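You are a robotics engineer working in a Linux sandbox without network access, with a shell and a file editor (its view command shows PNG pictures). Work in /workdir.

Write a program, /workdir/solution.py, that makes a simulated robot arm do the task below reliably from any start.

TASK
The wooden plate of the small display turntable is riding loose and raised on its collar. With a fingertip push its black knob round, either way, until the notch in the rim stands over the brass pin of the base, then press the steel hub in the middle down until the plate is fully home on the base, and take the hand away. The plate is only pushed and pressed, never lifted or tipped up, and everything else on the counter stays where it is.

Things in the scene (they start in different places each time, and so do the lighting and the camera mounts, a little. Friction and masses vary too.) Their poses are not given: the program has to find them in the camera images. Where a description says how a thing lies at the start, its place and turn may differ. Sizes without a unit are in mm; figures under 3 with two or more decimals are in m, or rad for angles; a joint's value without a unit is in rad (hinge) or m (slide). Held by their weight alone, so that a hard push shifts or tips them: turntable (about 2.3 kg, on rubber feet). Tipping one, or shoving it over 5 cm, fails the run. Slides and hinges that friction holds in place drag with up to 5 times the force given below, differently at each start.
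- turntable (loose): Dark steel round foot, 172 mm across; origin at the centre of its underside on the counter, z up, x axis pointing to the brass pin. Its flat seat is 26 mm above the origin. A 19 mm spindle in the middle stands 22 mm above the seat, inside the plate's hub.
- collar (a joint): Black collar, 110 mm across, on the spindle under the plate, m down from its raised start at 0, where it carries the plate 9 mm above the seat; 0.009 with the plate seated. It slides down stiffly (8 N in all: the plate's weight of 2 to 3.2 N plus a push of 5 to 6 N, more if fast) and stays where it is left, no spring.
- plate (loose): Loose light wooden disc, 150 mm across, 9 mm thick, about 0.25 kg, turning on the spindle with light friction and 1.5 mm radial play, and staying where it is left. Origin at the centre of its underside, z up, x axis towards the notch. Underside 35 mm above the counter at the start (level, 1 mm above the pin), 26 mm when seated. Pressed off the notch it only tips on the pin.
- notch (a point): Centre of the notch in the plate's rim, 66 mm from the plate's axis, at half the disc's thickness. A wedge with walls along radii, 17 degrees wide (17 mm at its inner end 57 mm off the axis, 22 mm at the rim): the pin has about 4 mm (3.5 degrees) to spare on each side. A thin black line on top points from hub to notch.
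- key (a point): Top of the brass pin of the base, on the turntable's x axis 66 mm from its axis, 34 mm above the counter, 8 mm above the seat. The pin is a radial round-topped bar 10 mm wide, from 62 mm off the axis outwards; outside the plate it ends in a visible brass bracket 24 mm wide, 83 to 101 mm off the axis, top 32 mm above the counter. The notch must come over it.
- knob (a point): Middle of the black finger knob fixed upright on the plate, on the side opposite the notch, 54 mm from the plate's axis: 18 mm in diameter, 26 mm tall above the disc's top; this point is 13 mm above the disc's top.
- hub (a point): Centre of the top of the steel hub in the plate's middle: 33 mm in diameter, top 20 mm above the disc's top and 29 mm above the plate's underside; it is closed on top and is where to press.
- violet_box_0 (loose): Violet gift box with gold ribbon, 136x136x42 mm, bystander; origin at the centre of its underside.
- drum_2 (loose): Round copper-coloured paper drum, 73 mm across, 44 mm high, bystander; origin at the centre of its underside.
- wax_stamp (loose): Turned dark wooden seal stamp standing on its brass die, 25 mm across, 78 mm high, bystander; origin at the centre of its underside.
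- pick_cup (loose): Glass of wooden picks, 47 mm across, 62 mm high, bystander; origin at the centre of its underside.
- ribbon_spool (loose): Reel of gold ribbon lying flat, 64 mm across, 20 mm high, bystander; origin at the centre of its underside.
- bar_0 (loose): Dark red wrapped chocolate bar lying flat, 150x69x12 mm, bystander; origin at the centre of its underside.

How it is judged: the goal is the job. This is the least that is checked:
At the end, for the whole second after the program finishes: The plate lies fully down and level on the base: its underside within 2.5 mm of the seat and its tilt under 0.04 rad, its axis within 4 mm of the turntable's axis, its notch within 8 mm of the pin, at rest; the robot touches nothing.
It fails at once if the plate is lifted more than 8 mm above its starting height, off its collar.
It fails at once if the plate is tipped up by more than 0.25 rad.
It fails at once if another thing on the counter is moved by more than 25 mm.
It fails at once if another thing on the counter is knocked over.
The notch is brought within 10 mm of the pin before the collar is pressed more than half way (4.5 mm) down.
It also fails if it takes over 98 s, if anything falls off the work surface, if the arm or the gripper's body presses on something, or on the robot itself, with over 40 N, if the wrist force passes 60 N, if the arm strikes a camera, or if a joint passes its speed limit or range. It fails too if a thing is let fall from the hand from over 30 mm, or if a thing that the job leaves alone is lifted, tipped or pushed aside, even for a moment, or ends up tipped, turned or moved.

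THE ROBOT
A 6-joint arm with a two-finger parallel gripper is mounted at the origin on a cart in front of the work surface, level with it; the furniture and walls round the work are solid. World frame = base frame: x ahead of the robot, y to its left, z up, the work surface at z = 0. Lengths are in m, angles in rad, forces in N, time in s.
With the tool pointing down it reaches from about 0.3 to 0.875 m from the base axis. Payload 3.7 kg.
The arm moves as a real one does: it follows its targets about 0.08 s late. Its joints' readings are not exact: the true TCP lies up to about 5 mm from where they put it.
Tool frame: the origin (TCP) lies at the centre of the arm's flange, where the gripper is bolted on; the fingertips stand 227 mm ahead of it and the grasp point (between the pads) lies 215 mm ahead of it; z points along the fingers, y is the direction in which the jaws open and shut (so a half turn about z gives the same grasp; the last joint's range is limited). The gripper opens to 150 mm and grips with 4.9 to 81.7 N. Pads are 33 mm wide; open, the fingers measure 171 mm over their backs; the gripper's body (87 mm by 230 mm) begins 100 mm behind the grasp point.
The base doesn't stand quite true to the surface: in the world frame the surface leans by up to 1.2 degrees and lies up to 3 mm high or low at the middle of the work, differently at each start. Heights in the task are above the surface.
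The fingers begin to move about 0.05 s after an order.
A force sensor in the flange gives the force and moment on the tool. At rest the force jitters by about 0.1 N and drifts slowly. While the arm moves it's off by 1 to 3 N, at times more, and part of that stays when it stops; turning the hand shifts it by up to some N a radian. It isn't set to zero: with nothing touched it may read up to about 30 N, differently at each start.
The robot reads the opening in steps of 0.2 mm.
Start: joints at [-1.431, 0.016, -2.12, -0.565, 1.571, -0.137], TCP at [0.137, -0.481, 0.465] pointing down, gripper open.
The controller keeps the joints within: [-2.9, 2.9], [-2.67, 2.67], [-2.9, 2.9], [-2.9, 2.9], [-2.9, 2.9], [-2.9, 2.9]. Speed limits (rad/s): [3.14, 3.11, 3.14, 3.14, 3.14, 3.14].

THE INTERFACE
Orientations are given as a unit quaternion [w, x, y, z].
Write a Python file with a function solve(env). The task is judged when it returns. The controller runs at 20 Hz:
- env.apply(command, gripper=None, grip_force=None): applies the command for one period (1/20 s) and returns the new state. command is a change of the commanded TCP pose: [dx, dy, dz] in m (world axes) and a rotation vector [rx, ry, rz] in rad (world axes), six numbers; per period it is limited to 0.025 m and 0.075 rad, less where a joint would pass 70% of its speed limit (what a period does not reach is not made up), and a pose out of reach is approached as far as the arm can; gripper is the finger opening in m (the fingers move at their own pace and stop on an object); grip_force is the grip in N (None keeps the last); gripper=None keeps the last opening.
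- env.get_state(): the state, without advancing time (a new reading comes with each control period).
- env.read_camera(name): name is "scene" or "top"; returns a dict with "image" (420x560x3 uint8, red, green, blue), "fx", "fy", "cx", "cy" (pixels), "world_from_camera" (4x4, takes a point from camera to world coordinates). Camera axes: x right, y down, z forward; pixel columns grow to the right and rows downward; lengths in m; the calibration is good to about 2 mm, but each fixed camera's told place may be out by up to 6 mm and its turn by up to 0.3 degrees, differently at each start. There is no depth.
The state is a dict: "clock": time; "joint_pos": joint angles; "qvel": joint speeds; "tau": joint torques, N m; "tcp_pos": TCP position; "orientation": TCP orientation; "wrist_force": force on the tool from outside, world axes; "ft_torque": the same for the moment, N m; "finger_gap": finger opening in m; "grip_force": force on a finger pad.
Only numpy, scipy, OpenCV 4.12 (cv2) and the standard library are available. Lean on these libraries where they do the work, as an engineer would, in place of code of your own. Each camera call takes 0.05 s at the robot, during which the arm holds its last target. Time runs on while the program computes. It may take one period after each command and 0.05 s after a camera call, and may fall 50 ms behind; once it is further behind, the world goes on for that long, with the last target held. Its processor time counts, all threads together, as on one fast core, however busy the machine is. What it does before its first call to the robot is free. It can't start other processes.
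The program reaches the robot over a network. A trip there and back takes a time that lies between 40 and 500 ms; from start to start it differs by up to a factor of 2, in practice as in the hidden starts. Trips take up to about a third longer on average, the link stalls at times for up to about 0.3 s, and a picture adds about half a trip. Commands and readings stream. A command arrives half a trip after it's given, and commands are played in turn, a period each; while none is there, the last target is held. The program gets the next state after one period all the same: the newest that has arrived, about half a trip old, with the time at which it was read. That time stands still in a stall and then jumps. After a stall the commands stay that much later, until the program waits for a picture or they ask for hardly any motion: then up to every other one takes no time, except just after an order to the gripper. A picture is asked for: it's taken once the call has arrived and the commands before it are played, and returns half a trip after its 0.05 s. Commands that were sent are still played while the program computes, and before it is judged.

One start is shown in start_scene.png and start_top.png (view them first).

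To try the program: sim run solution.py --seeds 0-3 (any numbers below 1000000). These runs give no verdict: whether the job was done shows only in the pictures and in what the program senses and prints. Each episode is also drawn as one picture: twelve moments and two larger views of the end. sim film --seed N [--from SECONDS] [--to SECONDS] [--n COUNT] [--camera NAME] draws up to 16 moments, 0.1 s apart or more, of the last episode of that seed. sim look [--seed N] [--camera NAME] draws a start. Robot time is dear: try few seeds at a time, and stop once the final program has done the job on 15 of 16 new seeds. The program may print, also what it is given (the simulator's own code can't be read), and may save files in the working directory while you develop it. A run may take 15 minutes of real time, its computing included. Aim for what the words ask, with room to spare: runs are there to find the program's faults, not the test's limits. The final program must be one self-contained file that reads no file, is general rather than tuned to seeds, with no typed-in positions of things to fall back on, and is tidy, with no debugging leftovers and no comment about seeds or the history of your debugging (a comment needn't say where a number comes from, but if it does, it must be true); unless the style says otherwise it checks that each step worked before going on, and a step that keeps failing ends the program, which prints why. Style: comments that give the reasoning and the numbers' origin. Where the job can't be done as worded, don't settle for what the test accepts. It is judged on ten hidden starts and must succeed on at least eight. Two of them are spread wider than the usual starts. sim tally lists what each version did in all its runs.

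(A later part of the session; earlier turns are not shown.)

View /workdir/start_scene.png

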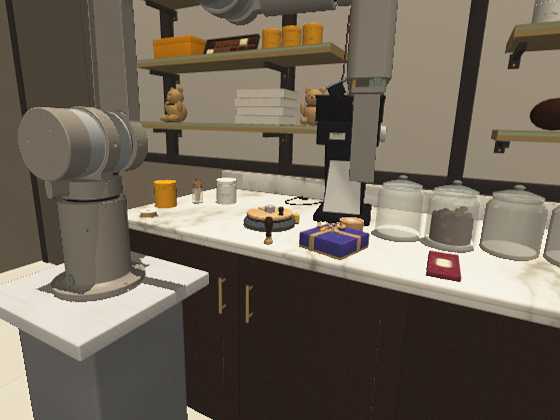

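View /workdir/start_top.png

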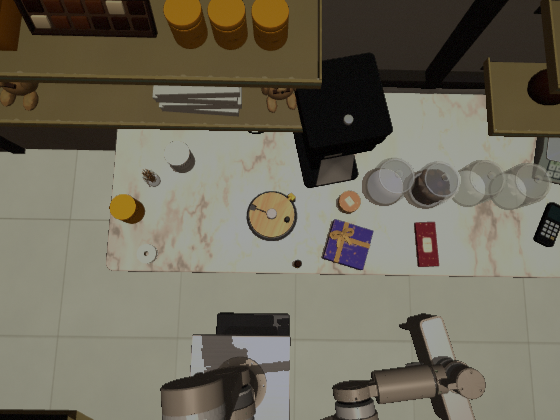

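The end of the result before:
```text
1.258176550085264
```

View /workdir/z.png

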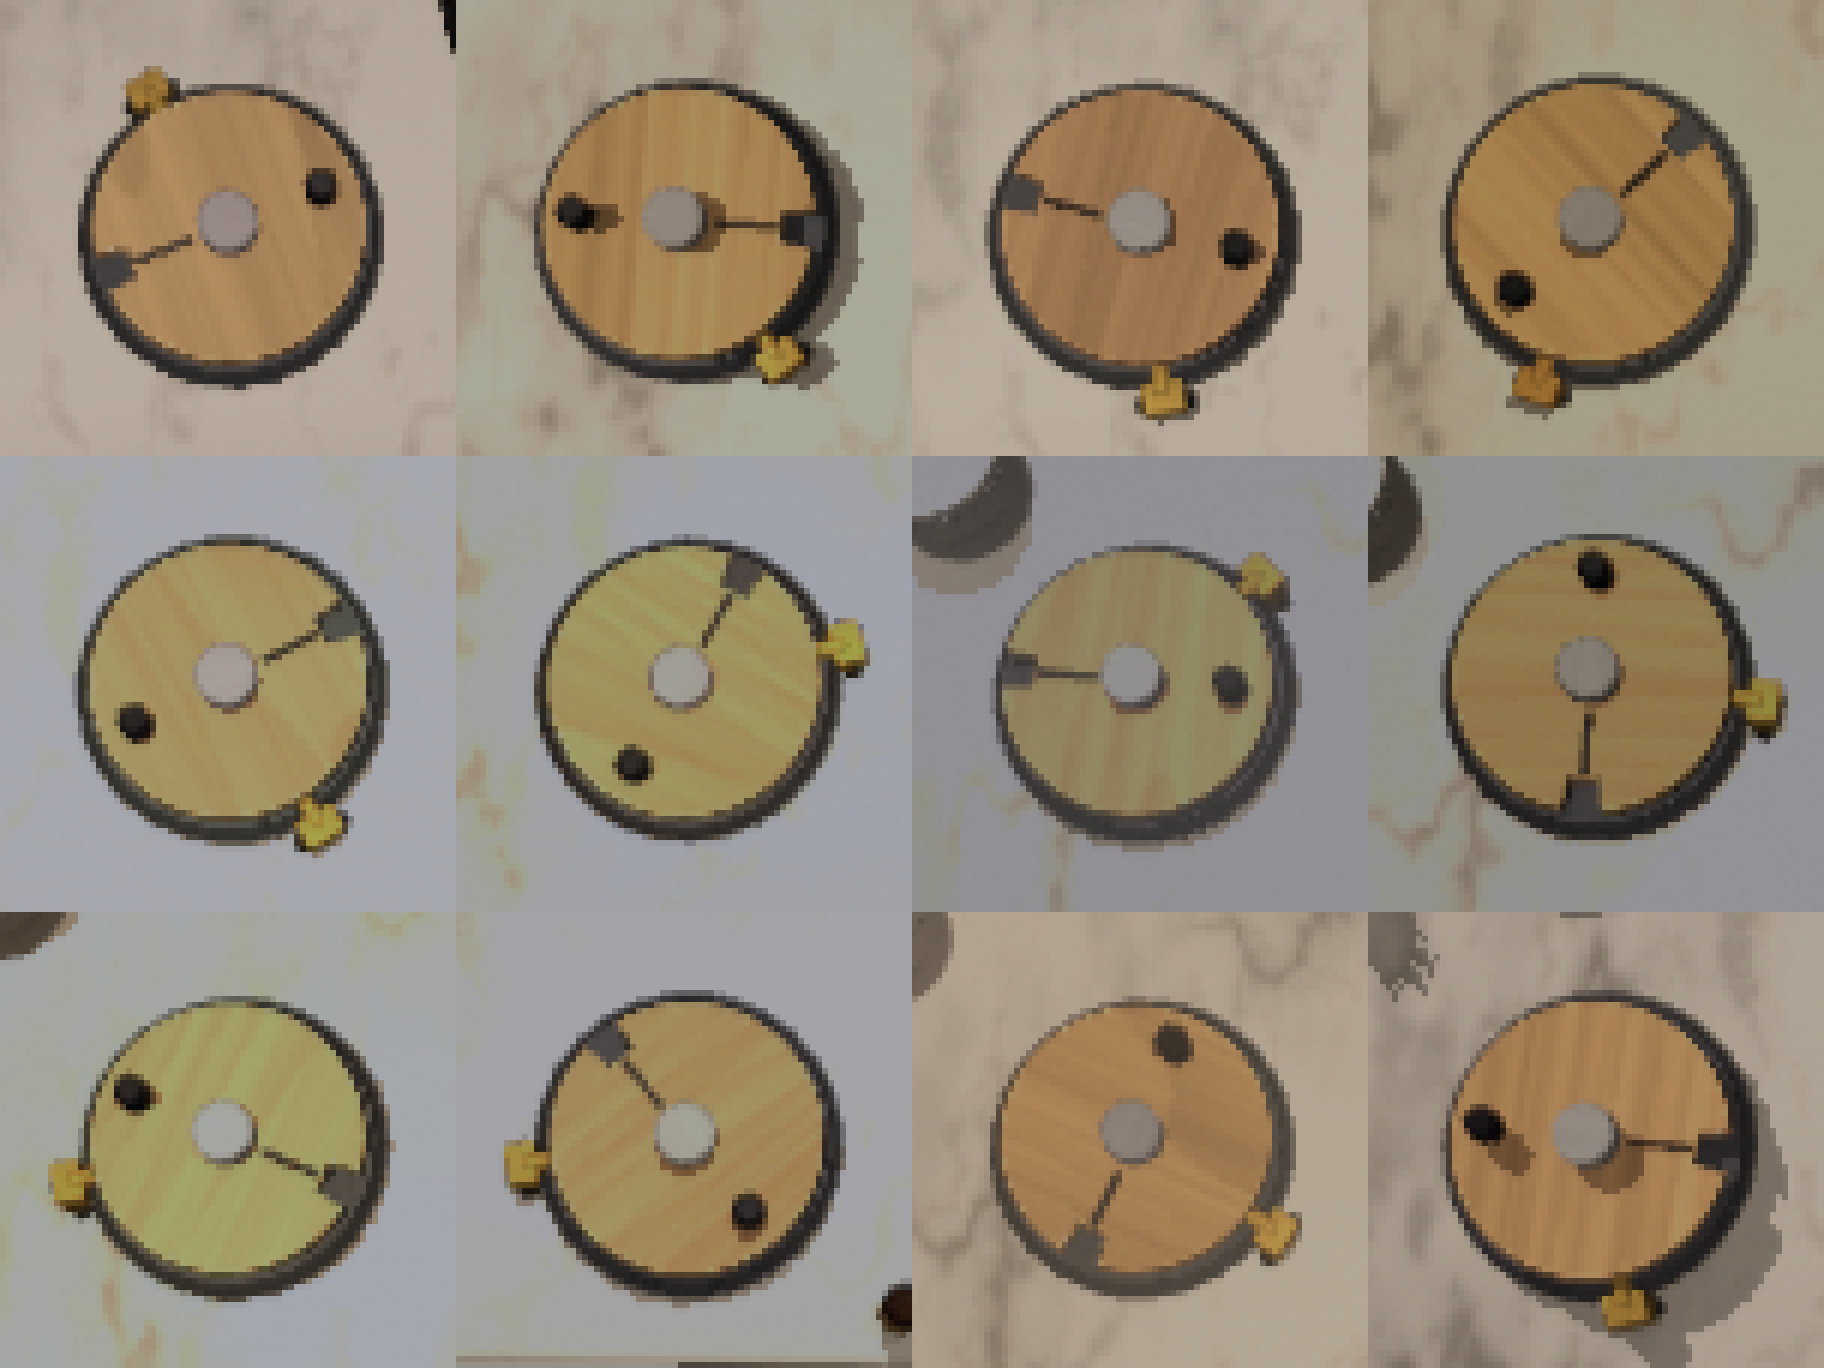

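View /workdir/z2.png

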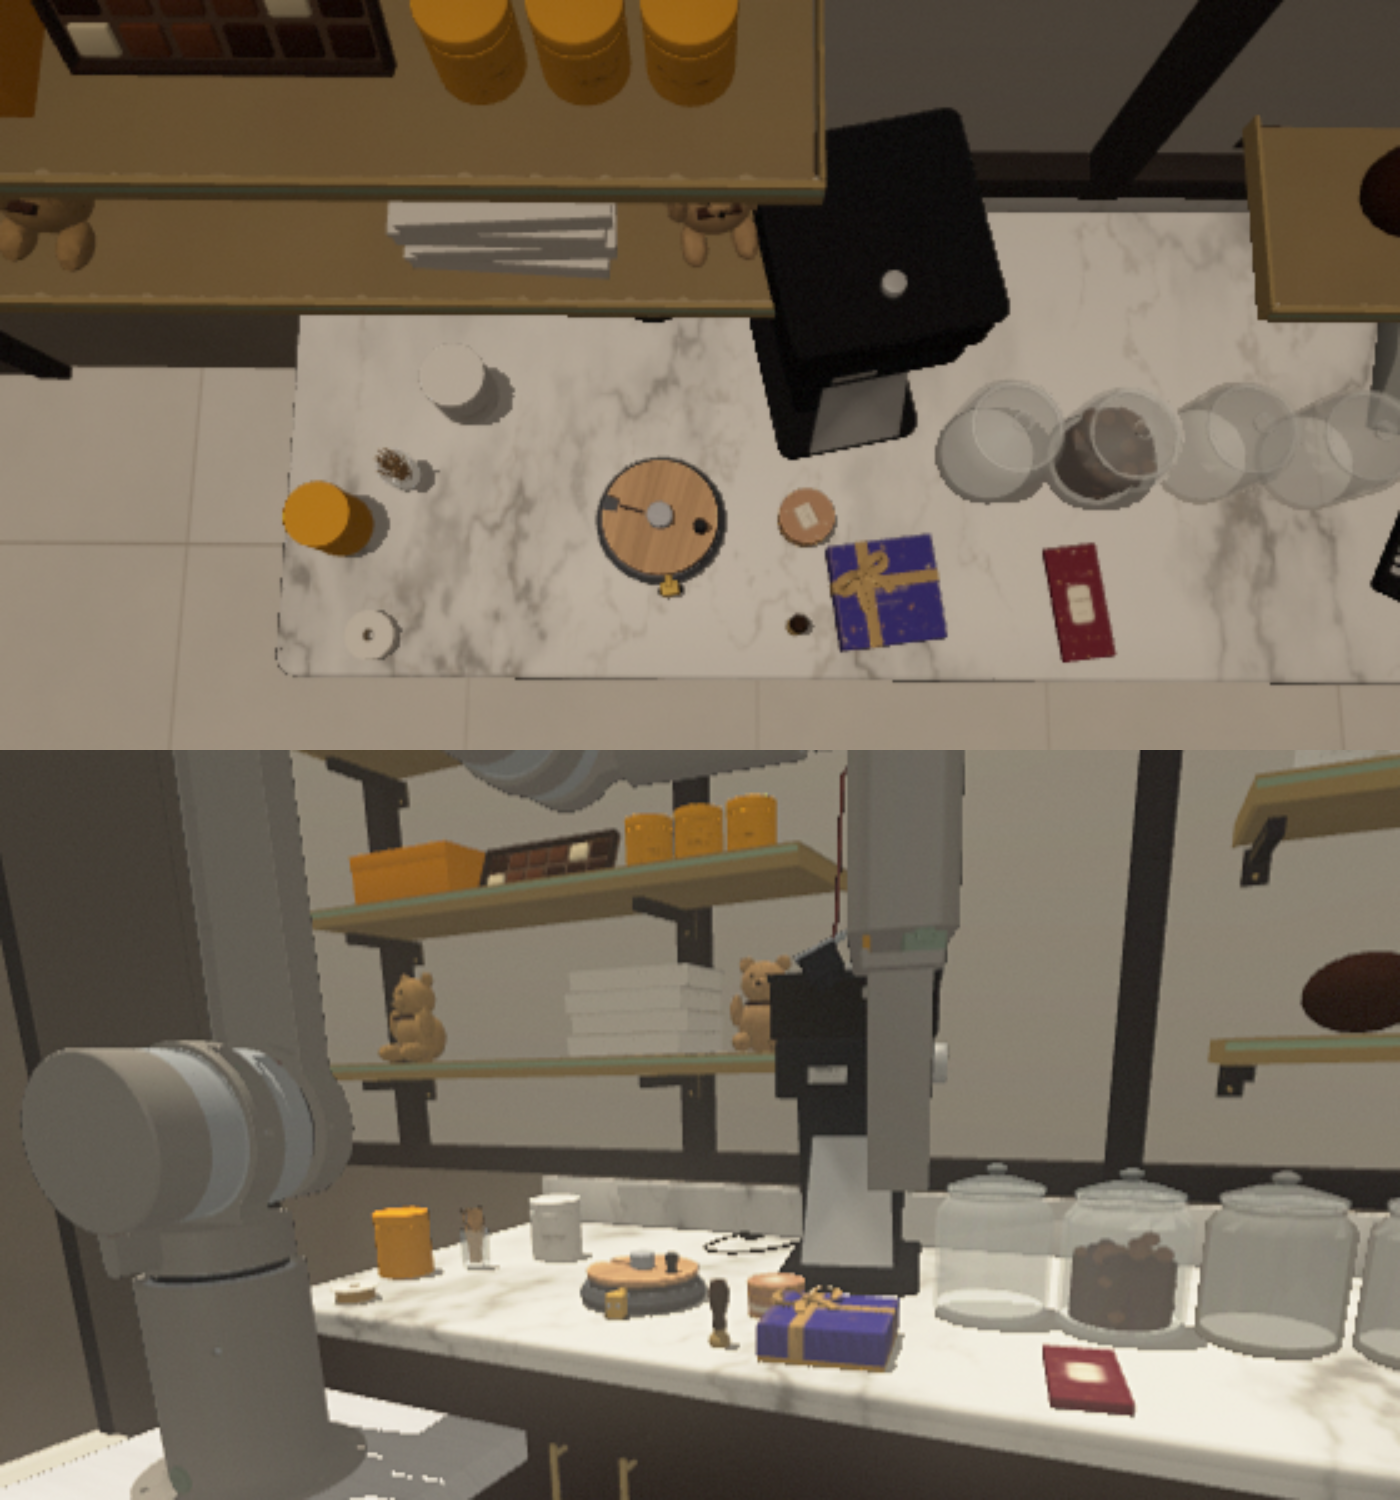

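```bash
cd /workdir; cat > tri.py <<'E'
import pickle,glob,numpy as np
p=[pickle.load(open(f,'rb')) for f in sorted(glob.glob('d/p_*'))][2]
def ray(c,u,v):
    T=c['world_from_camera'];d=T[:3,:3]@[(u-c['cx'])/c['fx'],(v-c['cy'])/c['fy'],1];return T[:3,3],d/np.linalg.norm(d)
def tri(a,b):
    o1,d1=ray(p['top'],a[0]/2.5,a[1]/2.5);o2,d2=ray(p['scene'],b[0]/2.5,(b[1]-750)/2.5)
    t=np.linalg.lstsq(np.c_[d1,-d2],o2-o1,rcond=None)[0];return (o1+t[0]*d1).round(3),(o2+t[1]*d2).round(3)
print('upper shelf corner',tri((824,190),(798,846)))
print('machine top front-left',tri((785,365),(770,977)))
print('machine base front-left',tri((783,457),(783,1272)))
print('white tin top',tri((452,376),(555,1198)))
print('orange tin top',tri((316,514),(401,1211)))
print('hub',tri((659,515),(642,1253)))
for z in(.28,.3,.32):
  o,d=ray(p['top'],600/2.5,312/2.5);print(o+d*(z-o[2])/d[2])
E
python3 tri.py
cat > vis.py <<'E'
import cv2
import numpy as np
from scipy.optimize import least_squares

# ---- Turntable geometry, from the task description (m, above the counter) ----
FOOT_R, SEAT_Z = 0.086, 0.026
PLATE_R, PLATE_THICK, COLLAR_TRAVEL = 0.075, 0.009, 0.009
PLATE_TOP_Z = SEAT_Z + COLLAR_TRAVEL + PLATE_THICK      # while raised
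NOTCH_INNER_R, NOTCH_HALF = 0.057, np.radians(8.5)
PIN_R = 0.066
KNOB_ORBIT, KNOB_R, KNOB_H = 0.054, 0.009, 0.026
HUB_R, HUB_H = 0.0165, 0.020


class Failure(Exception):
    """A step of the job could not be done."""


def wrap(angle):
    return (angle + np.pi) % (2 * np.pi) - np.pi


def unit(angle):
    return np.stack([np.cos(angle), np.sin(angle)], axis=-1)


def project(cam, xy, z):
    """Pixels of the world points xy (..., 2) at height z."""
    pose = np.asarray(cam["world_from_camera"])
    world = np.concatenate([xy, np.full(xy.shape[:-1] + (1,), z)], axis=-1)
    p = (world - pose[:3, 3]) @ pose[:3, :3]
    return p[..., :2] / p[..., 2:] * [cam["fx"], cam["fy"]] + [cam["cx"], cam["cy"]]


def sample(cam, image, xy, z):
    uv = project(cam, xy, z).astype(np.float32)
    return cv2.remap(image, uv[..., 0], uv[..., 1], cv2.INTER_LINEAR, borderMode=cv2.BORDER_REPLICATE)


def yellowness(image):
    """High on wood and brass, low on marble and steel; a ratio, so shadows matter little."""
    red, green, blue = cv2.split(image.astype(np.float32))
    warm = (red + green) / 2
    return (warm - blue) / (warm + blue + 40)


def find_centre(cam):
    """Rough axis of the turntable: a wooden ring with a grey middle and a grey surround."""
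    step = 0.003
    xs, ys = np.arange(0.2, 0.95, step), np.arange(-0.7, 0.7, step)     # all the arm can reach
    grid = np.stack(np.meshgrid(xs, ys, indexing="ij"), axis=-1)
    yellow = sample(cam, yellowness(cam["image"]), grid, PLATE_TOP_Z)
    r = np.hypot(*np.mgrid[-35:36, -35:36]) * step

    def ring(inner, outer):
        mask = ((r >= inner) & (r < outer)).astype(np.float32)
        return cv2.filter2D(yellow, -1, mask / mask.sum())

    wood = np.minimum(ring(0.024, 0.050), ring(0.055, 0.073))
    score = wood - np.maximum(ring(0, 0.012), ring(0.079, 0.100))
    best = np.unravel_index(score.argmax(), score.shape)
    if score[best] < 0.04:
        raise Failure("no turntable in the top picture")
    return grid[best]


def rough_angles(cam, centre):
    """Rough directions of the pin and of the notch, to about two degrees."""
    angles = np.radians(np.arange(360.0))
    yellow = yellowness(cam["image"])
    grey = cam["image"].astype(np.float32).mean(axis=2)

    def band(image, inner, outer, z, degrees):
        points = centre + np.linspace(inner, outer, 6)[:, None, None] * unit(angles)
        return uniform_filter1d(sample(cam, image, points, z).mean(axis=0), degrees, mode="wrap")

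    brass = band(yellow, 0.085, 0.098, 0.032, 13)
    # A neighbour's rim can be as yellow as the bracket, but is not as narrow.
    brass -= np.maximum(np.roll(brass, 16), np.roll(brass, -16))
    knob = band(grey, 0.048, 0.060, PLATE_TOP_Z + KNOB_H / 2, 13)
    line = band(grey, 0.026, 0.052, PLATE_TOP_Z, 3)
    return angles[brass.argmax()], angles[(np.roll(knob, 180) + line).argmin()]


class Model:
    """Draws the turntable as one camera sees it, to compare with the picture.

    The parts are drawn back to front, finer than the pixels, which gives the share of each pixel
    that each part covers. Their colours then follow by linear least squares, so nothing has to be
    known about the light. A pose is (foot x, y, pin angle, plate x, y, notch angle).
    """
    FINE = 7
    PARTS = 12
    CIRCLE = unit(np.linspace(0, 2 * np.pi, 48, endpoint=False))

    def __init__(self, cam, centre, drop):
        self.cam, self.top = cam, PLATE_TOP_Z - drop
        outline = project(cam, centre + 0.118 * self.CIRCLE, SEAT_Z)
        self.corner = np.floor(outline.min(axis=0)).astype(int)
        self.w, self.h = np.ceil(outline.max(axis=0)).astype(int) - self.corner
        u, v = self.corner
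        patch = cam["image"][v:v + self.h, u:u + self.w]
        if min(u, v) < 0 or patch.shape[:2] != (self.h, self.w):
            raise Failure("the turntable is at the edge of the picture")
        self.pixels = patch.reshape(-1, 3).astype(float)
        rows, cols = np.mgrid[:self.h * self.FINE, :self.w * self.FINE] // self.FINE
        self.bins = (rows * self.w + cols) * self.PARTS

    def cover(self, pose):
        canvas = np.zeros(self.bins.shape, np.uint8)

        def fine(xy, z):
            uv = (project(self.cam, xy, z) - self.corner + 0.5) * self.FINE - 0.5
            return np.round(uv * 16).astype(np.int32)

        def face(xy, z, part):
            cv2.fillPoly(canvas, [fine(xy, z)], part, shift=4)

        def prism(xy, low, high, side, top):
            hull = cv2.convexHull(np.vstack([fine(xy, low), fine(xy, high)]))
            cv2.fillConvexPoly(canvas, hull, side, shift=4)
            face(xy, high, top)

        def bar(centre, angle, inner, outer, width):
            corners = np.array([[inner, -width / 2], [outer, -width / 2], [outer, width / 2], [inner, width / 2]])
            return centre + corners @ unit(np.array([angle, angle + np.pi / 2]))

        foot, pin, plate, notch = pose[:2], pose[2], pose[3:5], pose[5]
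        rim = unit(notch + np.linspace(NOTCH_HALF, 2 * np.pi - NOTCH_HALF, 64))
        disc = plate + np.vstack([PLATE_R * rim, NOTCH_INNER_R * rim[[-1, 0]]])
        bracket = bar(foot, pin, 0.083, 0.101, 0.024)
        prism(bracket, 0.002, 0.032, 3, 4)
        prism(foot + FOOT_R * self.CIRCLE, 0.003, 0.020, 1, 1)
        face(foot + 0.080 * self.CIRCLE, SEAT_Z, 2)
        face(bracket, 0.032, 4)
        face(bar(foot, pin, 0.062, 0.084, 0.010), 0.030, 4)
        for depth in (1, 2 / 3, 1 / 3):
            face(disc, self.top - depth * PLATE_THICK, 5)
        face(disc, self.top, 6)
        face(bar(plate, notch, 0.022, 0.055, 0.003), self.top, 7)
        prism(plate + HUB_R * self.CIRCLE, self.top, self.top + HUB_H, 8, 9)
        prism(plate - KNOB_ORBIT * unit(notch) + KNOB_R * self.CIRCLE, self.top, self.top + KNOB_H, 10, 11)
        counts = np.bincount((self.bins + canvas).ravel(), minlength=self.w * self.h * self.PARTS)
        return counts.reshape(-1, self.PARTS) / self.FINE ** 2
E
```

```text
upper shelf corner (array([ 0.741, -0.207,  0.581]), array([ 0.743, -0.213,  0.583]))
machine top front-left (array([ 0.648, -0.186,  0.411]), array([ 0.656, -0.205,  0.415]))
machine base front-left (array([ 0.644, -0.207,  0.03 ]), array([ 0.648, -0.218,  0.032]))
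white tin top (array([0.732, 0.216, 0.106]), array([0.735, 0.211, 0.106]))
orange tin top (array([0.554, 0.376, 0.109]), array([0.556, 0.374, 0.108]))
hub (array([ 0.56 , -0.046,  0.067]), array([ 0.562, -0.05 ,  0.067]))
[0.75092004 0.00884731 0.28      ]
[0.74342624 0.00645472 0.3       ]
[0.73593243 0.00406212 0.32      ]
```

```bash
cd /workdir; for s in $(seq 12 51); do sim look --seed $s --camera top >/dev/null; done; ls pics | wc -l
sed -i 's/^from scipy.optimize import least_squares/from scipy.ndimage import uniform_filter1d/' vis.py
cat >> vis.py <<'E'

    def misfit(self, pose, weight):
        """Picture minus drawing, with the colours that fit best."""
        cover = self.cover(pose)
        weighted = cover * weight[:, None]
        colours = np.linalg.solve(weighted.T @ cover + 1e-3 * np.eye(self.PARTS), weighted.T @ self.pixels)
        return self.pixels - cover @ colours, colours

    def fit(self, pose, rounds=6):
        """Gauss-Newton on the pose; shadows and neighbours are weighted down as outliers."""
        steps = np.array([0.0008, 0.0008, 0.01, 0.0008, 0.0008, 0.012])     # a quarter of a pixel each
        inside = (self.cover(pose)[:, 0] < 1).reshape(self.h, self.w).astype(np.uint8)
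        near = cv2.dilate(inside, np.ones((5, 5), np.uint8)).ravel().astype(float)
        weight = near
        for _ in range(rounds):
            error, colours = self.misfit(pose, weight)
            size = np.linalg.norm(error, axis=1)
            weight = near / (1 + (size / 30) ** 2)
            slopes = np.stack([(self.cover(pose + d) - self.cover(pose - d)) @ colours / 2
                               for d in np.diag(steps)], axis=-1)
            root = np.sqrt(weight)[:, None]
            change = np.linalg.lstsq((slopes * root[..., None]).reshape(-1, 6), (error * root).ravel(), rcond=None)[0]
            pose = pose + steps * np.clip(1.3*change, -4, 4)
        self.dbg=(error,colours,near,change)
        return pose, np.sqrt(np.mean(size[near > 0] ** 2))
E
cat > t1.py <<'E'
import pickle,glob,time
from vis import *
P=[pickle.load(open(f,'rb')) for f in sorted(glob.glob('d/p_*'))]
tiles=[]
for p in P:
  for n in('top','top2'):
    cam=p[n];t=time.process_time()
    c=find_centre(cam);a,b=rough_angles(cam,c)
    m=Model(cam,c,0);pose,e=m.fit(np.r_[c,a,c,b])
    print(c,np.degrees([a,b]),(pose[[0,1,3,4]]*1e3).round(1),np.degrees(pose[[2,5]]).round(2),round(e,1),m.dbg[3].round(2),time.process_time()-t)
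  er,col,near,_=m.dbg
  tiles.append(np.vstack([cv2.resize(np.clip(x,0,255).astype(np.uint8).reshape(m.h,m.w,3)[:,:,::-1],(440,440),interpolation=0) for x in(m.pixels,m.pixels-er,128+2*er)]))
cv2.imwrite('z.png',np.hstack(tiles))
ref=P[2]['top'];g=lambda i:cv2.cvtColor(i,cv2.COLOR_RGB2GRAY)
tpl=g(ref['image'])[150:190,296:372]
out=[]
for i in range(1,49):
    im=cv2.imread('pics/look_%d.png'%i)[:,:,::-1].copy()
    r=cv2.matchTemplate(g(im)[110:230,260:410],tpl,cv2.TM_CCOEFF_NORMED);_,mx,_,l=cv2.minMaxLoc(r)
    cam=dict(ref,image=im);cam['cx']+=l[0]+260-296;cam['cy']+=l[1]+110-150
    c=find_centre(cam);a,b=rough_angles(cam,c);m=Model(cam,c,0);pose,e=m.fit(np.r_[c,a,c,b])
    print(i+3,c.round(3),np.degrees([a,wrap(b-a),pose[2]-a,pose[5]-b]).round(1),round(e,1),((pose[3:5]-pose[:2])*1e3).round(1));out.append(c)
print(np.min(out,0),np.max(out,0))
E
OMP_NUM_THREADS=1 python3 t1.py
```

View /workdir/z.png

```text
52
[ 0.551 -0.082] [ 31. 111.] [549.9 -80.2 549.5 -80. ] [ 29.77 110.05] 23.5 [-0.04  0.11 -0.14 -0.    0.02 -0.07] 0.11923382700000001
[ 0.551 -0.082] [ 31. 111.] [549.9 -80.2 549.5 -80. ] [ 29.81 110.11] 23.4 [-0.05  0.08 -0.07 -0.    0.   -0.04] 0.11197596999999998
[0.539 0.095] [216. 266.] [538.8  91.1 539.3  92.6] [214.49 265.38] 29.9 [-0.01 -0.07 -0.06 -0.02 -0.06 -0.04] 0.11128291300000004
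[0.539 0.095] [216. 266.] [538.8  91.1 539.3  92.6] [214.49 265.37] 30.0 [-0.02 -0.09 -0.09 -0.02 -0.07 -0.05] 0.11067085899999995
[ 0.563 -0.046] [187.  75.] [562.  -45.2 563.1 -44.4] [187.61  74.46] 21.6 [-0.06 -0.   -0.04  0.02  0.03 -0.  ] 0.11163063799999995
[ 0.563 -0.046] [187.  75.] [562.  -45.2 563.1 -44.4] [187.61  74.48] 21.7 [-0.06  0.    0.02  0.03  0.03 -0.  ] 0.11077240799999999
[0.518 0.023] [160. 313.] [516.2  23.7 517.7  22.8] [160.02 313.15] 21.7 [-0.08 -0.03 -0.07 -0.   -0.01  0.06] 0.11342207100000001
[0.518 0.023] [160. 313.] [516.2  23.7 517.7  22.9] [159.99 313.08] 21.6 [-0.09 -0.02 -0.05 -0.02  0.01  0.  ] 0.11078342799999996
4 [ 0.557 -0.031] [213.   86.   -0.3  -0.6] 18.9 [0.6 0.6]
5 [0.512 0.002] [282.   49.    2.2   0.7] 31.4 [ 1.7 -0.3]
6 [0.623 0.101] [3.13e+02 1.31e+02 2.10e+00 1.00e-01] 20.4 [1.7 1.3]
7 [0.629 0.08 ] [260.  -82.    3.   -1.1] 17.0 [1.6 0.4]
8 [0.569 0.074] [106. 143.  -2.  -2.] 27.8 [1.7 0.3]
9 [ 0.479 -0.067] [100.  -60.   -2.1  -0.6] 27.5 [1.8 0.4]
10 [0.599 0.059] [237.  -82.    0.7   1.3] 23.6 [1.4 0.1]
11 [0.5  0.14] [193.   72.   -1.8  -0.5] 26.9 [1.8 1.5]
12 [0.623 0.023] [158.  128.   -1.3  -0.7] 31.0 [1. 1.]
13 [ 0.575 -0.064] [297.  168.    0.8  -0.5] 15.6 [0.7 0.9]
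14 [ 0.479 -0.07 ] [ 129.  -116.     0.6   -0.8] 20.2 [ 0.6 -0.1]
15 [0.509 0.089] [200.  133.   -0.7   0.8] 16.3 [ 0.7 -0.1]
16 [ 0.509 -0.082] [304.  -74.    1.6  -0.5] 28.5 [ 0.7 -0.6]
17 [ 0.587 -0.028] [ 314.  -149.     0.5    1.3] 12.8 [1.3 0.1]
18 [0.569 0.116] [ 213.  -159.    -1.3    0.8] 29.4 [3.  3.1]
19 [0.605 0.089] [ 204.  -167.     0.9   -0.9] 24.0 [3.  2.5]
20 [0.551 0.047] [246.   97.    0.3   1.4] 33.4 [-1.4 -3.7]
21 [0.596 0.005] [214.   68.   -0.4  -1.6] 22.3 [ 1.9 -0.4]
22 [0.536 0.023] [ 52.  -80.    0.9   0.8] 31.2 [ 0.7 -0.3]
23 [0.563 0.122] [221.   98.   -0.4   0. ] 26.6 [0.8 1.9]
24 [ 0.464 -0.052] [ 4.  58.  -1.  -0.4] 18.2 [1.  0.3]
25 [ 0.521 -0.151] [312.  -98.    1.9   1.2] 26.7 [2.9 0.4]
26 [ 0.563 -0.019] [77.  83.  -0.7 -0.3] 26.1 [-0.5  0.6]
27 [ 0.617 -0.016] [296.   92.    0.8  -0. ] 29.8 [ 1.  -0.8]
28 [0.596 0.017] [195.  -50.    0.5   1.1] 21.9 [ 2.1 -0.1]
29 [ 0.479 -0.073] [276.  146.    0.4  -0.9] 25.2 [0.3 1.2]
30 [0.599 0.119] [33.  66.  -2.4 -0.4] 24.5 [ 2.3 -3. ]
31 [ 0.608 -0.067] [350.   84.   -0.4   1.1] 28.6 [ 2.4 -0.4]
32 [ 0.491 -0.001] [ 2.96e+02 -1.29e+02  1.10e+00 -1.00e-01] 22.6 [-0.   0.2]
33 [0.605 0.11 ] [ 272.  -169.     2.     1.1] 30.1 [ 1.4 -1.1]
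34 [0.473 0.206] [ 54.  -63.    1.3   1.1] 17.4 [0.9 0.4]
35 [ 0.602 -0.043] [158.  -63.   -0.2   1.6] 17.5 [1.  1.3]
36 [0.608 0.029] [325.  -68.    1.1  -1.4] 22.6 [1.2 0. ]
37 [0.62  0.077] [72.  51.  -0.7  0.6] 25.3 [1.4 0.3]
38 [0.533 0.089] [ 48.  179.   -0.   -0.5] 17.9 [0.5 1.3]
39 [0.608 0.038] [ 345.  -128.     3.    -1.7] 29.4 [1.6 1.4]
40 [0.509 0.128] [202.  134.   -0.8  -0.6] 18.2 [1.  1.5]
41 [0.527 0.047] [ 117.  -152.    -1.2    0.7] 22.4 [ 2.  -0.3]
42 [ 0.557 -0.031] [ 69.  -99.   -1.1   1.8] 17.8 [2.2 0.1]
43 [ 0.542 -0.097] [123.  111.   -1.3  -0.5] 25.9 [ 0.1 -0.7]
44 [ 0.506 -0.097] [169.  131.   -1.3   0.8] 27.4 [ 1.4 -0.7]
45 [ 0.533 -0.028] [ 112.  -154.    -2.4    1.4] 28.2 [3.  1.5]
46 [ 0.509 -0.118] [  45.  -103.    -0.5    2. ] 20.7 [ 1. -1.]
47 [ 0.596 -0.013] [220.  -77.    1.1   1.8] 19.8 [1.3 1.1]
48 [ 0.503 -0.052] [  72.  -174.    -2.8    0.7] 25.4 [ 2.4 -0.7]
49 [0.56  0.038] [ 43.  -35.   -0.8  -1.2] 20.0 [ 0.4 -0. ]
50 [0.587 0.041] [ 168.  -164.    -1.9    0.4] 29.7 [0.4 2. ]
51 [ 0.515 -0.088] [ 258.  -111.     1.9    0.8] 20.5 [0.4 0.3]
[ 0.464 -0.151] [0.629 0.206]
```

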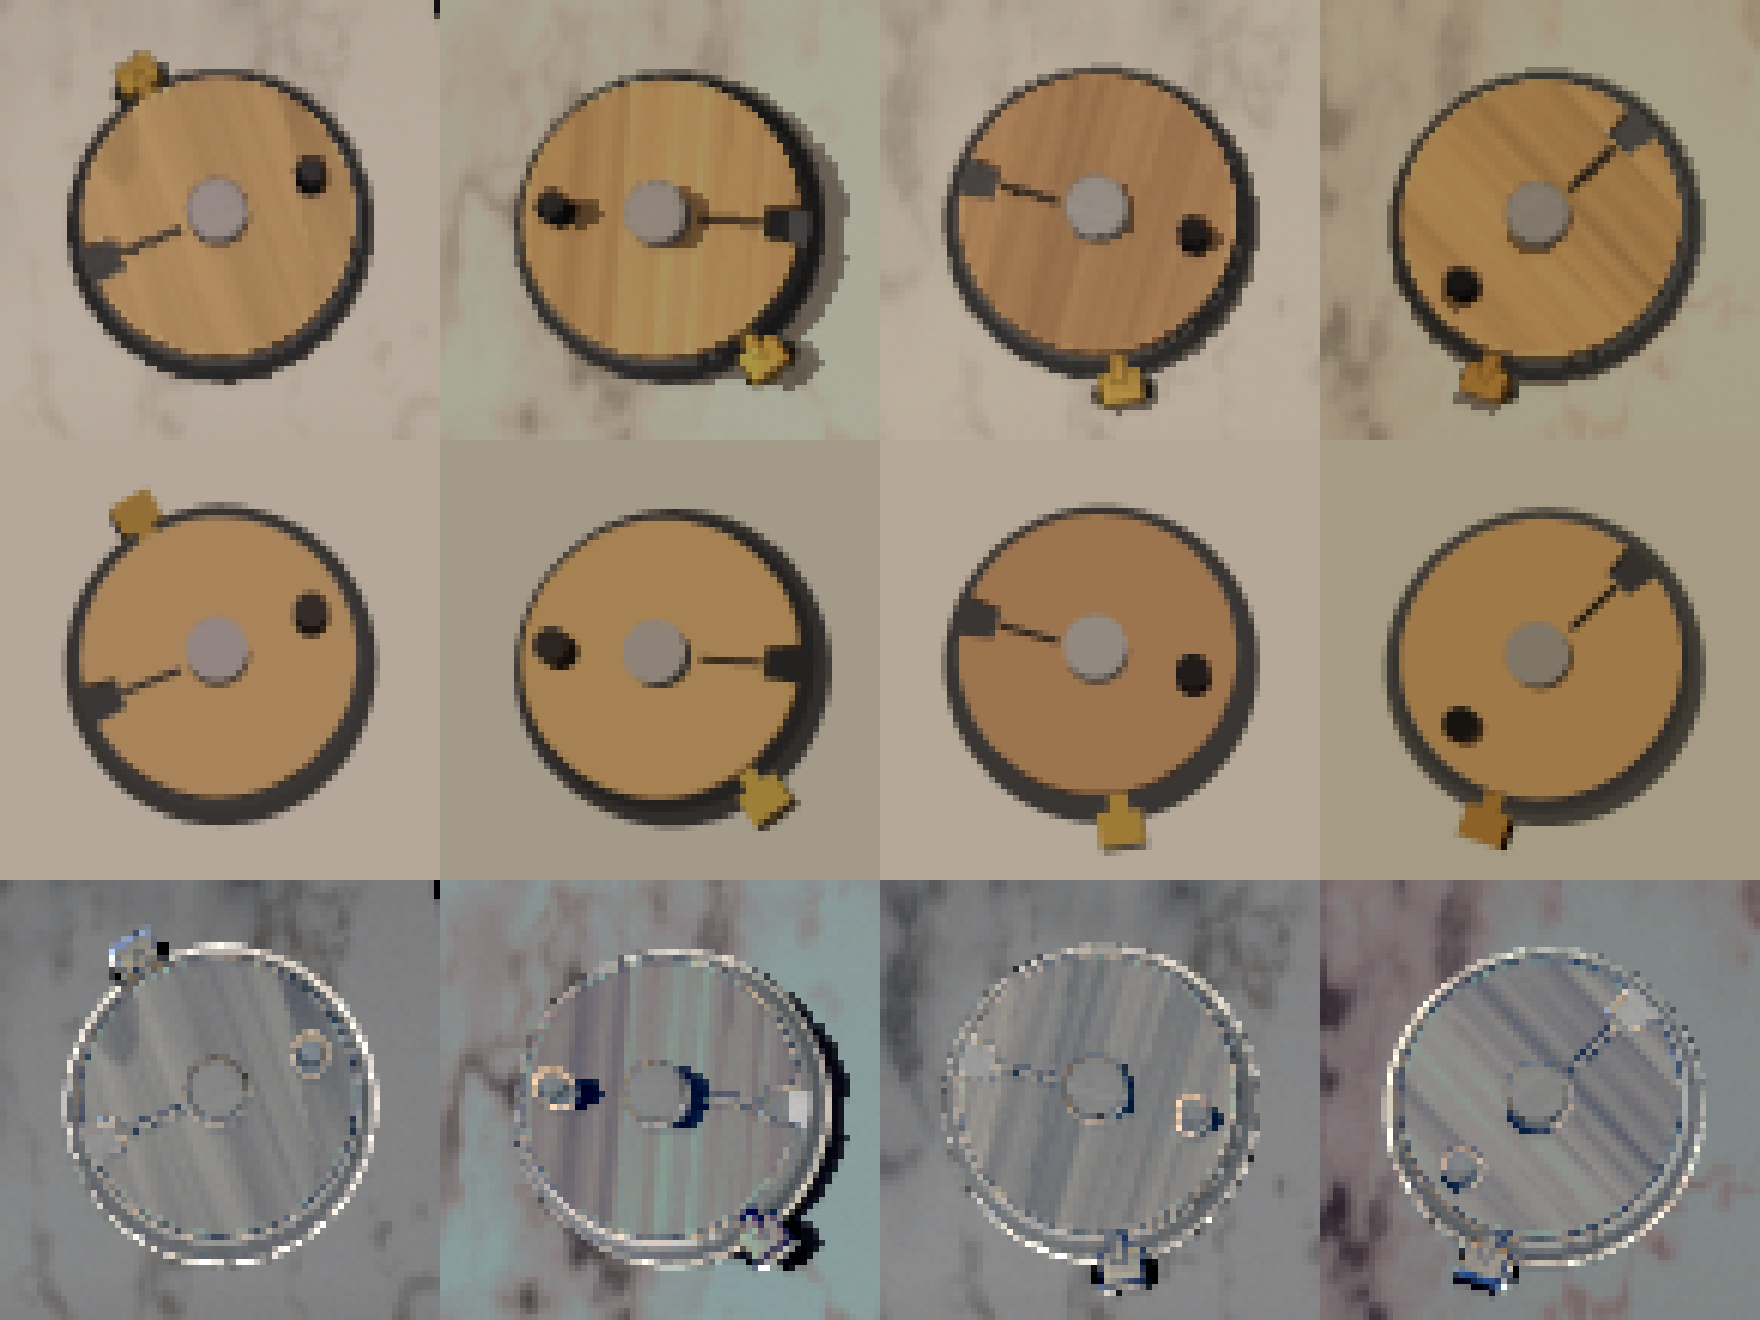

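```bash
cd /workdir; cat > exp1.py <<'E'
import numpy as np,pickle
from scipy.spatial.transform import Rotation as Rot
E
cat vis.py >> exp1.py; cat >> exp1.py <<'E'
def down(yaw): return Rot.from_euler('z',yaw)*Rot.from_euler('x',np.pi)
def solve(env):
    s=env.get_state();log=[];pics=[]
    cur=[np.array(s['tcp_pos']),Rot.from_quat(s['orientation'],scalar_first=True)]
    def step(p,R,g=None):
        s=env.apply(np.r_[p-cur[0],(R*cur[1].inv()).as_rotvec()],gripper=g);cur[:]=p,R
        log.append((p.copy(),R.as_quat(),s));return s
    def move(p,R,v=.3,g=None):
        p=np.array(p,float);p0,R0=cur;rv=(R*R0.inv()).as_rotvec()
        n=int(max(np.linalg.norm(p-p0)/v,np.linalg.norm(rv)/.9,.3)*1.5*20)
        for i in range(1,n+1):
            t=i/n;t=t*t*(3-2*t);step(p0+(p-p0)*t,Rot.from_rotvec(rv*t)*R0,g);g=None
    def hold(n):
        for i in range(n):s=step(*cur)
        return s
    cam=env.read_camera('top');c=find_centre(cam);a,b=rough_angles(cam,c);pose,_=Model(cam,c,0).fit(np.r_[c,a,c,b])
    def snap():
        s=hold(14);pics.append((s,env.read_camera('top'),env.read_camera('scene')));print(s['tcp_pos']-cur[0],s['joint_pos'],s['wrist_force'])
    move([.2,-.45,.42],down(-1.1+0),g=0.);snap()
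    move([.2,-.45,.42],down(.3));snap()
    move([.28,-.38,.37],down(0));snap()
    move([*pose[3:5],.37],down(0));snap()
    move([*pose[3:5],.227+.078],down(0),.1);snap();f0=hold(3)['wrist_force'][2]
    for i in range(400):
        s=step(cur[0]-[0,0,.0001],cur[1])
        if s['wrist_force'][2]-f0>38:break
    snap()
    move([*pose[3:5],.37],down(0),.1)
    pickle.dump((log,pics,pose),open('d/e1.pkl','wb'))
E
sim run exp1.py --seeds 0
cat > a1.py <<'E'
import pickle,numpy as np,cv2
log,pics,pose=pickle.load(open('d/e1.pkl','rb'))
cv2.imwrite('z.png',np.vstack([np.hstack([pics[i][k]['image'][:,:,::-1] for i in r]) for r in((0,1,2),(3,4,5)) for k in(1,2)]))
for i,(p,q,s) in enumerate(log):
    if p[2]<.305 and i%5==0: print(i,round(s['clock'],2),round(p[2]*1e3-227,2),(s['tcp_pos']*1e3-[0,0,227]).round(2),s['wrist_force'].round(1))
E
python3 a1.py
```

View /workdir/z.png

```text
seed 0: ran (28.04 s, 0.09 s of it while the program computed)
  peaks (forces smoothed over 0.04 s; joint_speed as a share of its limit): {'wrist_N': 55.3, 'joint_speed': 0.42}
  printed:
    [-1.98743892e-04 -9.90669910e-05  3.31057403e-04] [-1.29199395  0.07815617 -2.22689295 -0.73519267  1.57093274 -0.19149844] [ 1.73729728  4.2611211  -6.96758396]
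    [-1.82016440e-04 -3.37543789e-05  3.44611830e-04] [-1.29200127  0.07777546 -2.22666448 -0.73389393  1.57168737 -1.59163987] [-3.29593785  0.47277538 -7.27850523]
    [-1.90315390e-04 -8.33028495e-05  6.39865551e-04] [-1.08132553  0.15282488 -2.36428448 -0.94744892  1.57170662 -1.0809247 ] [-2.53836921  2.1742224  -6.92392941]
    [-1.34480093e-04  4.65067562e-05  2.89859059e-04] [-0.19962817  0.33035166 -2.10099617 -0.86138985  1.57074025 -0.19956108] [-3.24858471  1.30269416 -6.6474783 ]
    [-7.24218537e-06  2.60264092e-05  1.59927166e-04] [-0.19962823  0.48325864 -2.16446631 -1.07758848  1.57084437 -0.19955872] [-2.22138016  1.99770163 -7.21254569]
    [0.00017429 0.00035745 0.00457844] [-0.19899166  0.53386776 -2.17773585 -1.15115328  1.57092146 -0.19967274] [-29.49262423   7.2922363   40.67177367]
seed 0 drawn, picture: /workdir/pics/film_5_0.png
1 run
205 13.16 77.5 [563.06 -44.33  78.31] [-2.5  1.9 -7.1]
210 13.43 77.0 [563.15 -44.34  78.7 ] [-3.   1.9 -7.1]
215 13.69 76.5 [563.07 -44.33  77.63] [-2.7  1.9 -6.9]
220 13.93 76.0 [563.07 -44.33  76.85] [-2.8  2.  -6.8]
225 14.18 75.5 [563.07 -44.33  76.3 ] [-2.8  2.  -6.8]
230 14.43 75.0 [563.07 -44.33  75.79] [-2.9  1.6 -7.2]
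235 14.69 74.5 [563.07 -44.33  75.27] [-3.   1.9 -7.1]
240 14.94 74.0 [563.07 -44.32  74.77] [-2.9  1.5 -7.1]
245 15.17 73.5 [563.07 -44.32  74.32] [-3.3  1.7 -6.8]
250 15.44 73.0 [563.07 -44.32  73.78] [-3.2  1.5 -6.9]
255 15.68 72.5 [563.07 -44.32  73.3 ] [-2.3  1.6 -7. ]
260 15.93 72.0 [563.07 -44.32  72.8 ] [-2.6  2.1 -7. ]
265 16.19 71.5 [563.07 -44.32  72.29] [-2.4  2.1 -7.1]
270 16.4 71.0 [563.07 -44.32  71.87] [-3.3  1.8 -6.9]
275 16.68 70.5 [563.07 -44.32  71.32] [-2.8  2.2 -6.9]
280 16.94 70.0 [563.07 -44.32  70.79] [-2.9  1.9 -7.2]
285 17.19 69.5 [563.07 -44.32  70.29] [-2.7  2.  -6.9]
290 17.43 69.0 [563.07 -44.32  69.82] [-2.8  1.6 -7.1]
295 17.67 68.5 [563.07 -44.32  69.34] [-3.2  1.2 -7.4]
300 17.94 68.0 [563.07 -44.32  68.79] [-3.   1.7 -7.4]
305 18.19 67.5 [563.07 -44.33  68.29] [-2.9  1.7 -7.2]
310 18.38 67.0 [563.07 -44.33  67.92] [-2.9  1.7 -7.1]
315 18.68 66.5 [563.07 -44.33  67.41] [-2.9  1.7 -6.9]
320 18.94 66.0 [563.07 -44.33  66.88] [-2.4  1.2 -7. ]
325 19.19 65.5 [563.07 -44.33  66.39] [-2.6  1.6 -7.1]
330 19.44 65.0 [563.1  -44.33  66.1 ] [-4.3  2.  -4. ]
335 19.67 64.5 [563.07 -44.32  66.02] [-8.2  3.2  2.3]
340 19.93 64.0 [563.05 -44.32  65.59] [-8.   3.   2.6]
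345 20.17 63.5 [563.05 -44.32  65.11] [-8.1  3.4  2.8]
350 20.43 63.0 [563.06 -44.31  64.7 ] [-9.   3.4  4.1]
355 20.68 62.5 [563.06 -44.27  64.43] [-10.3   3.5   7.1]
360 20.93 62.0 [563.1  -44.25  64.14] [-11.    3.8   8. ]
365 21.18 61.5 [563.16 -44.23  63.79] [-11.    4.4   8.9]
370 21.43 61.0 [563.22 -44.21  63.43] [-10.6   4.5   9.2]
375 21.68 60.5 [563.29 -44.2   63.08] [-10.3   4.7   9. ]
380 21.94 60.0 [563.36 -44.19  62.69] [-9.9  5.1  9.9]
385 22.15 59.5 [563.42 -44.19  62.39] [-9.9  5.2  9.8]
390 22.44 59.0 [563.5  -44.18  61.99] [-9.1  5.3 10.1]
395 22.68 58.5 [563.55 -44.18  61.73] [-9.1  4.8 10.2]
400 22.93 58.0 [563.62 -44.18  61.36] [-8.7  5.6 10.5]
405 23.18 57.5 [563.66 -44.18  61.07] [-11.    5.2  14.1]
410 23.41 57.0 [563.58 -44.15  60.97] [-14.8   5.8  19.7]
415 23.68 56.5 [563.48 -44.11  60.86] [-19.9   6.2  27.2]
420 23.92 56.1 [563.39 -44.08  60.78] [-24.3   6.6  33.1]
425 24.06 56.1 [563.33 -44.04  60.73] [-27.    7.   36.6]
430 24.43 56.1 [563.25 -44.    60.68] [-29.4   7.3  40.7]
435 25.23 57.56 [563.25 -44.    60.68] [-29.6   7.4  40.7]
440 25.48 71.61 [563.35 -44.01  61.3 ] [-0.1  3.3  0. ]
```

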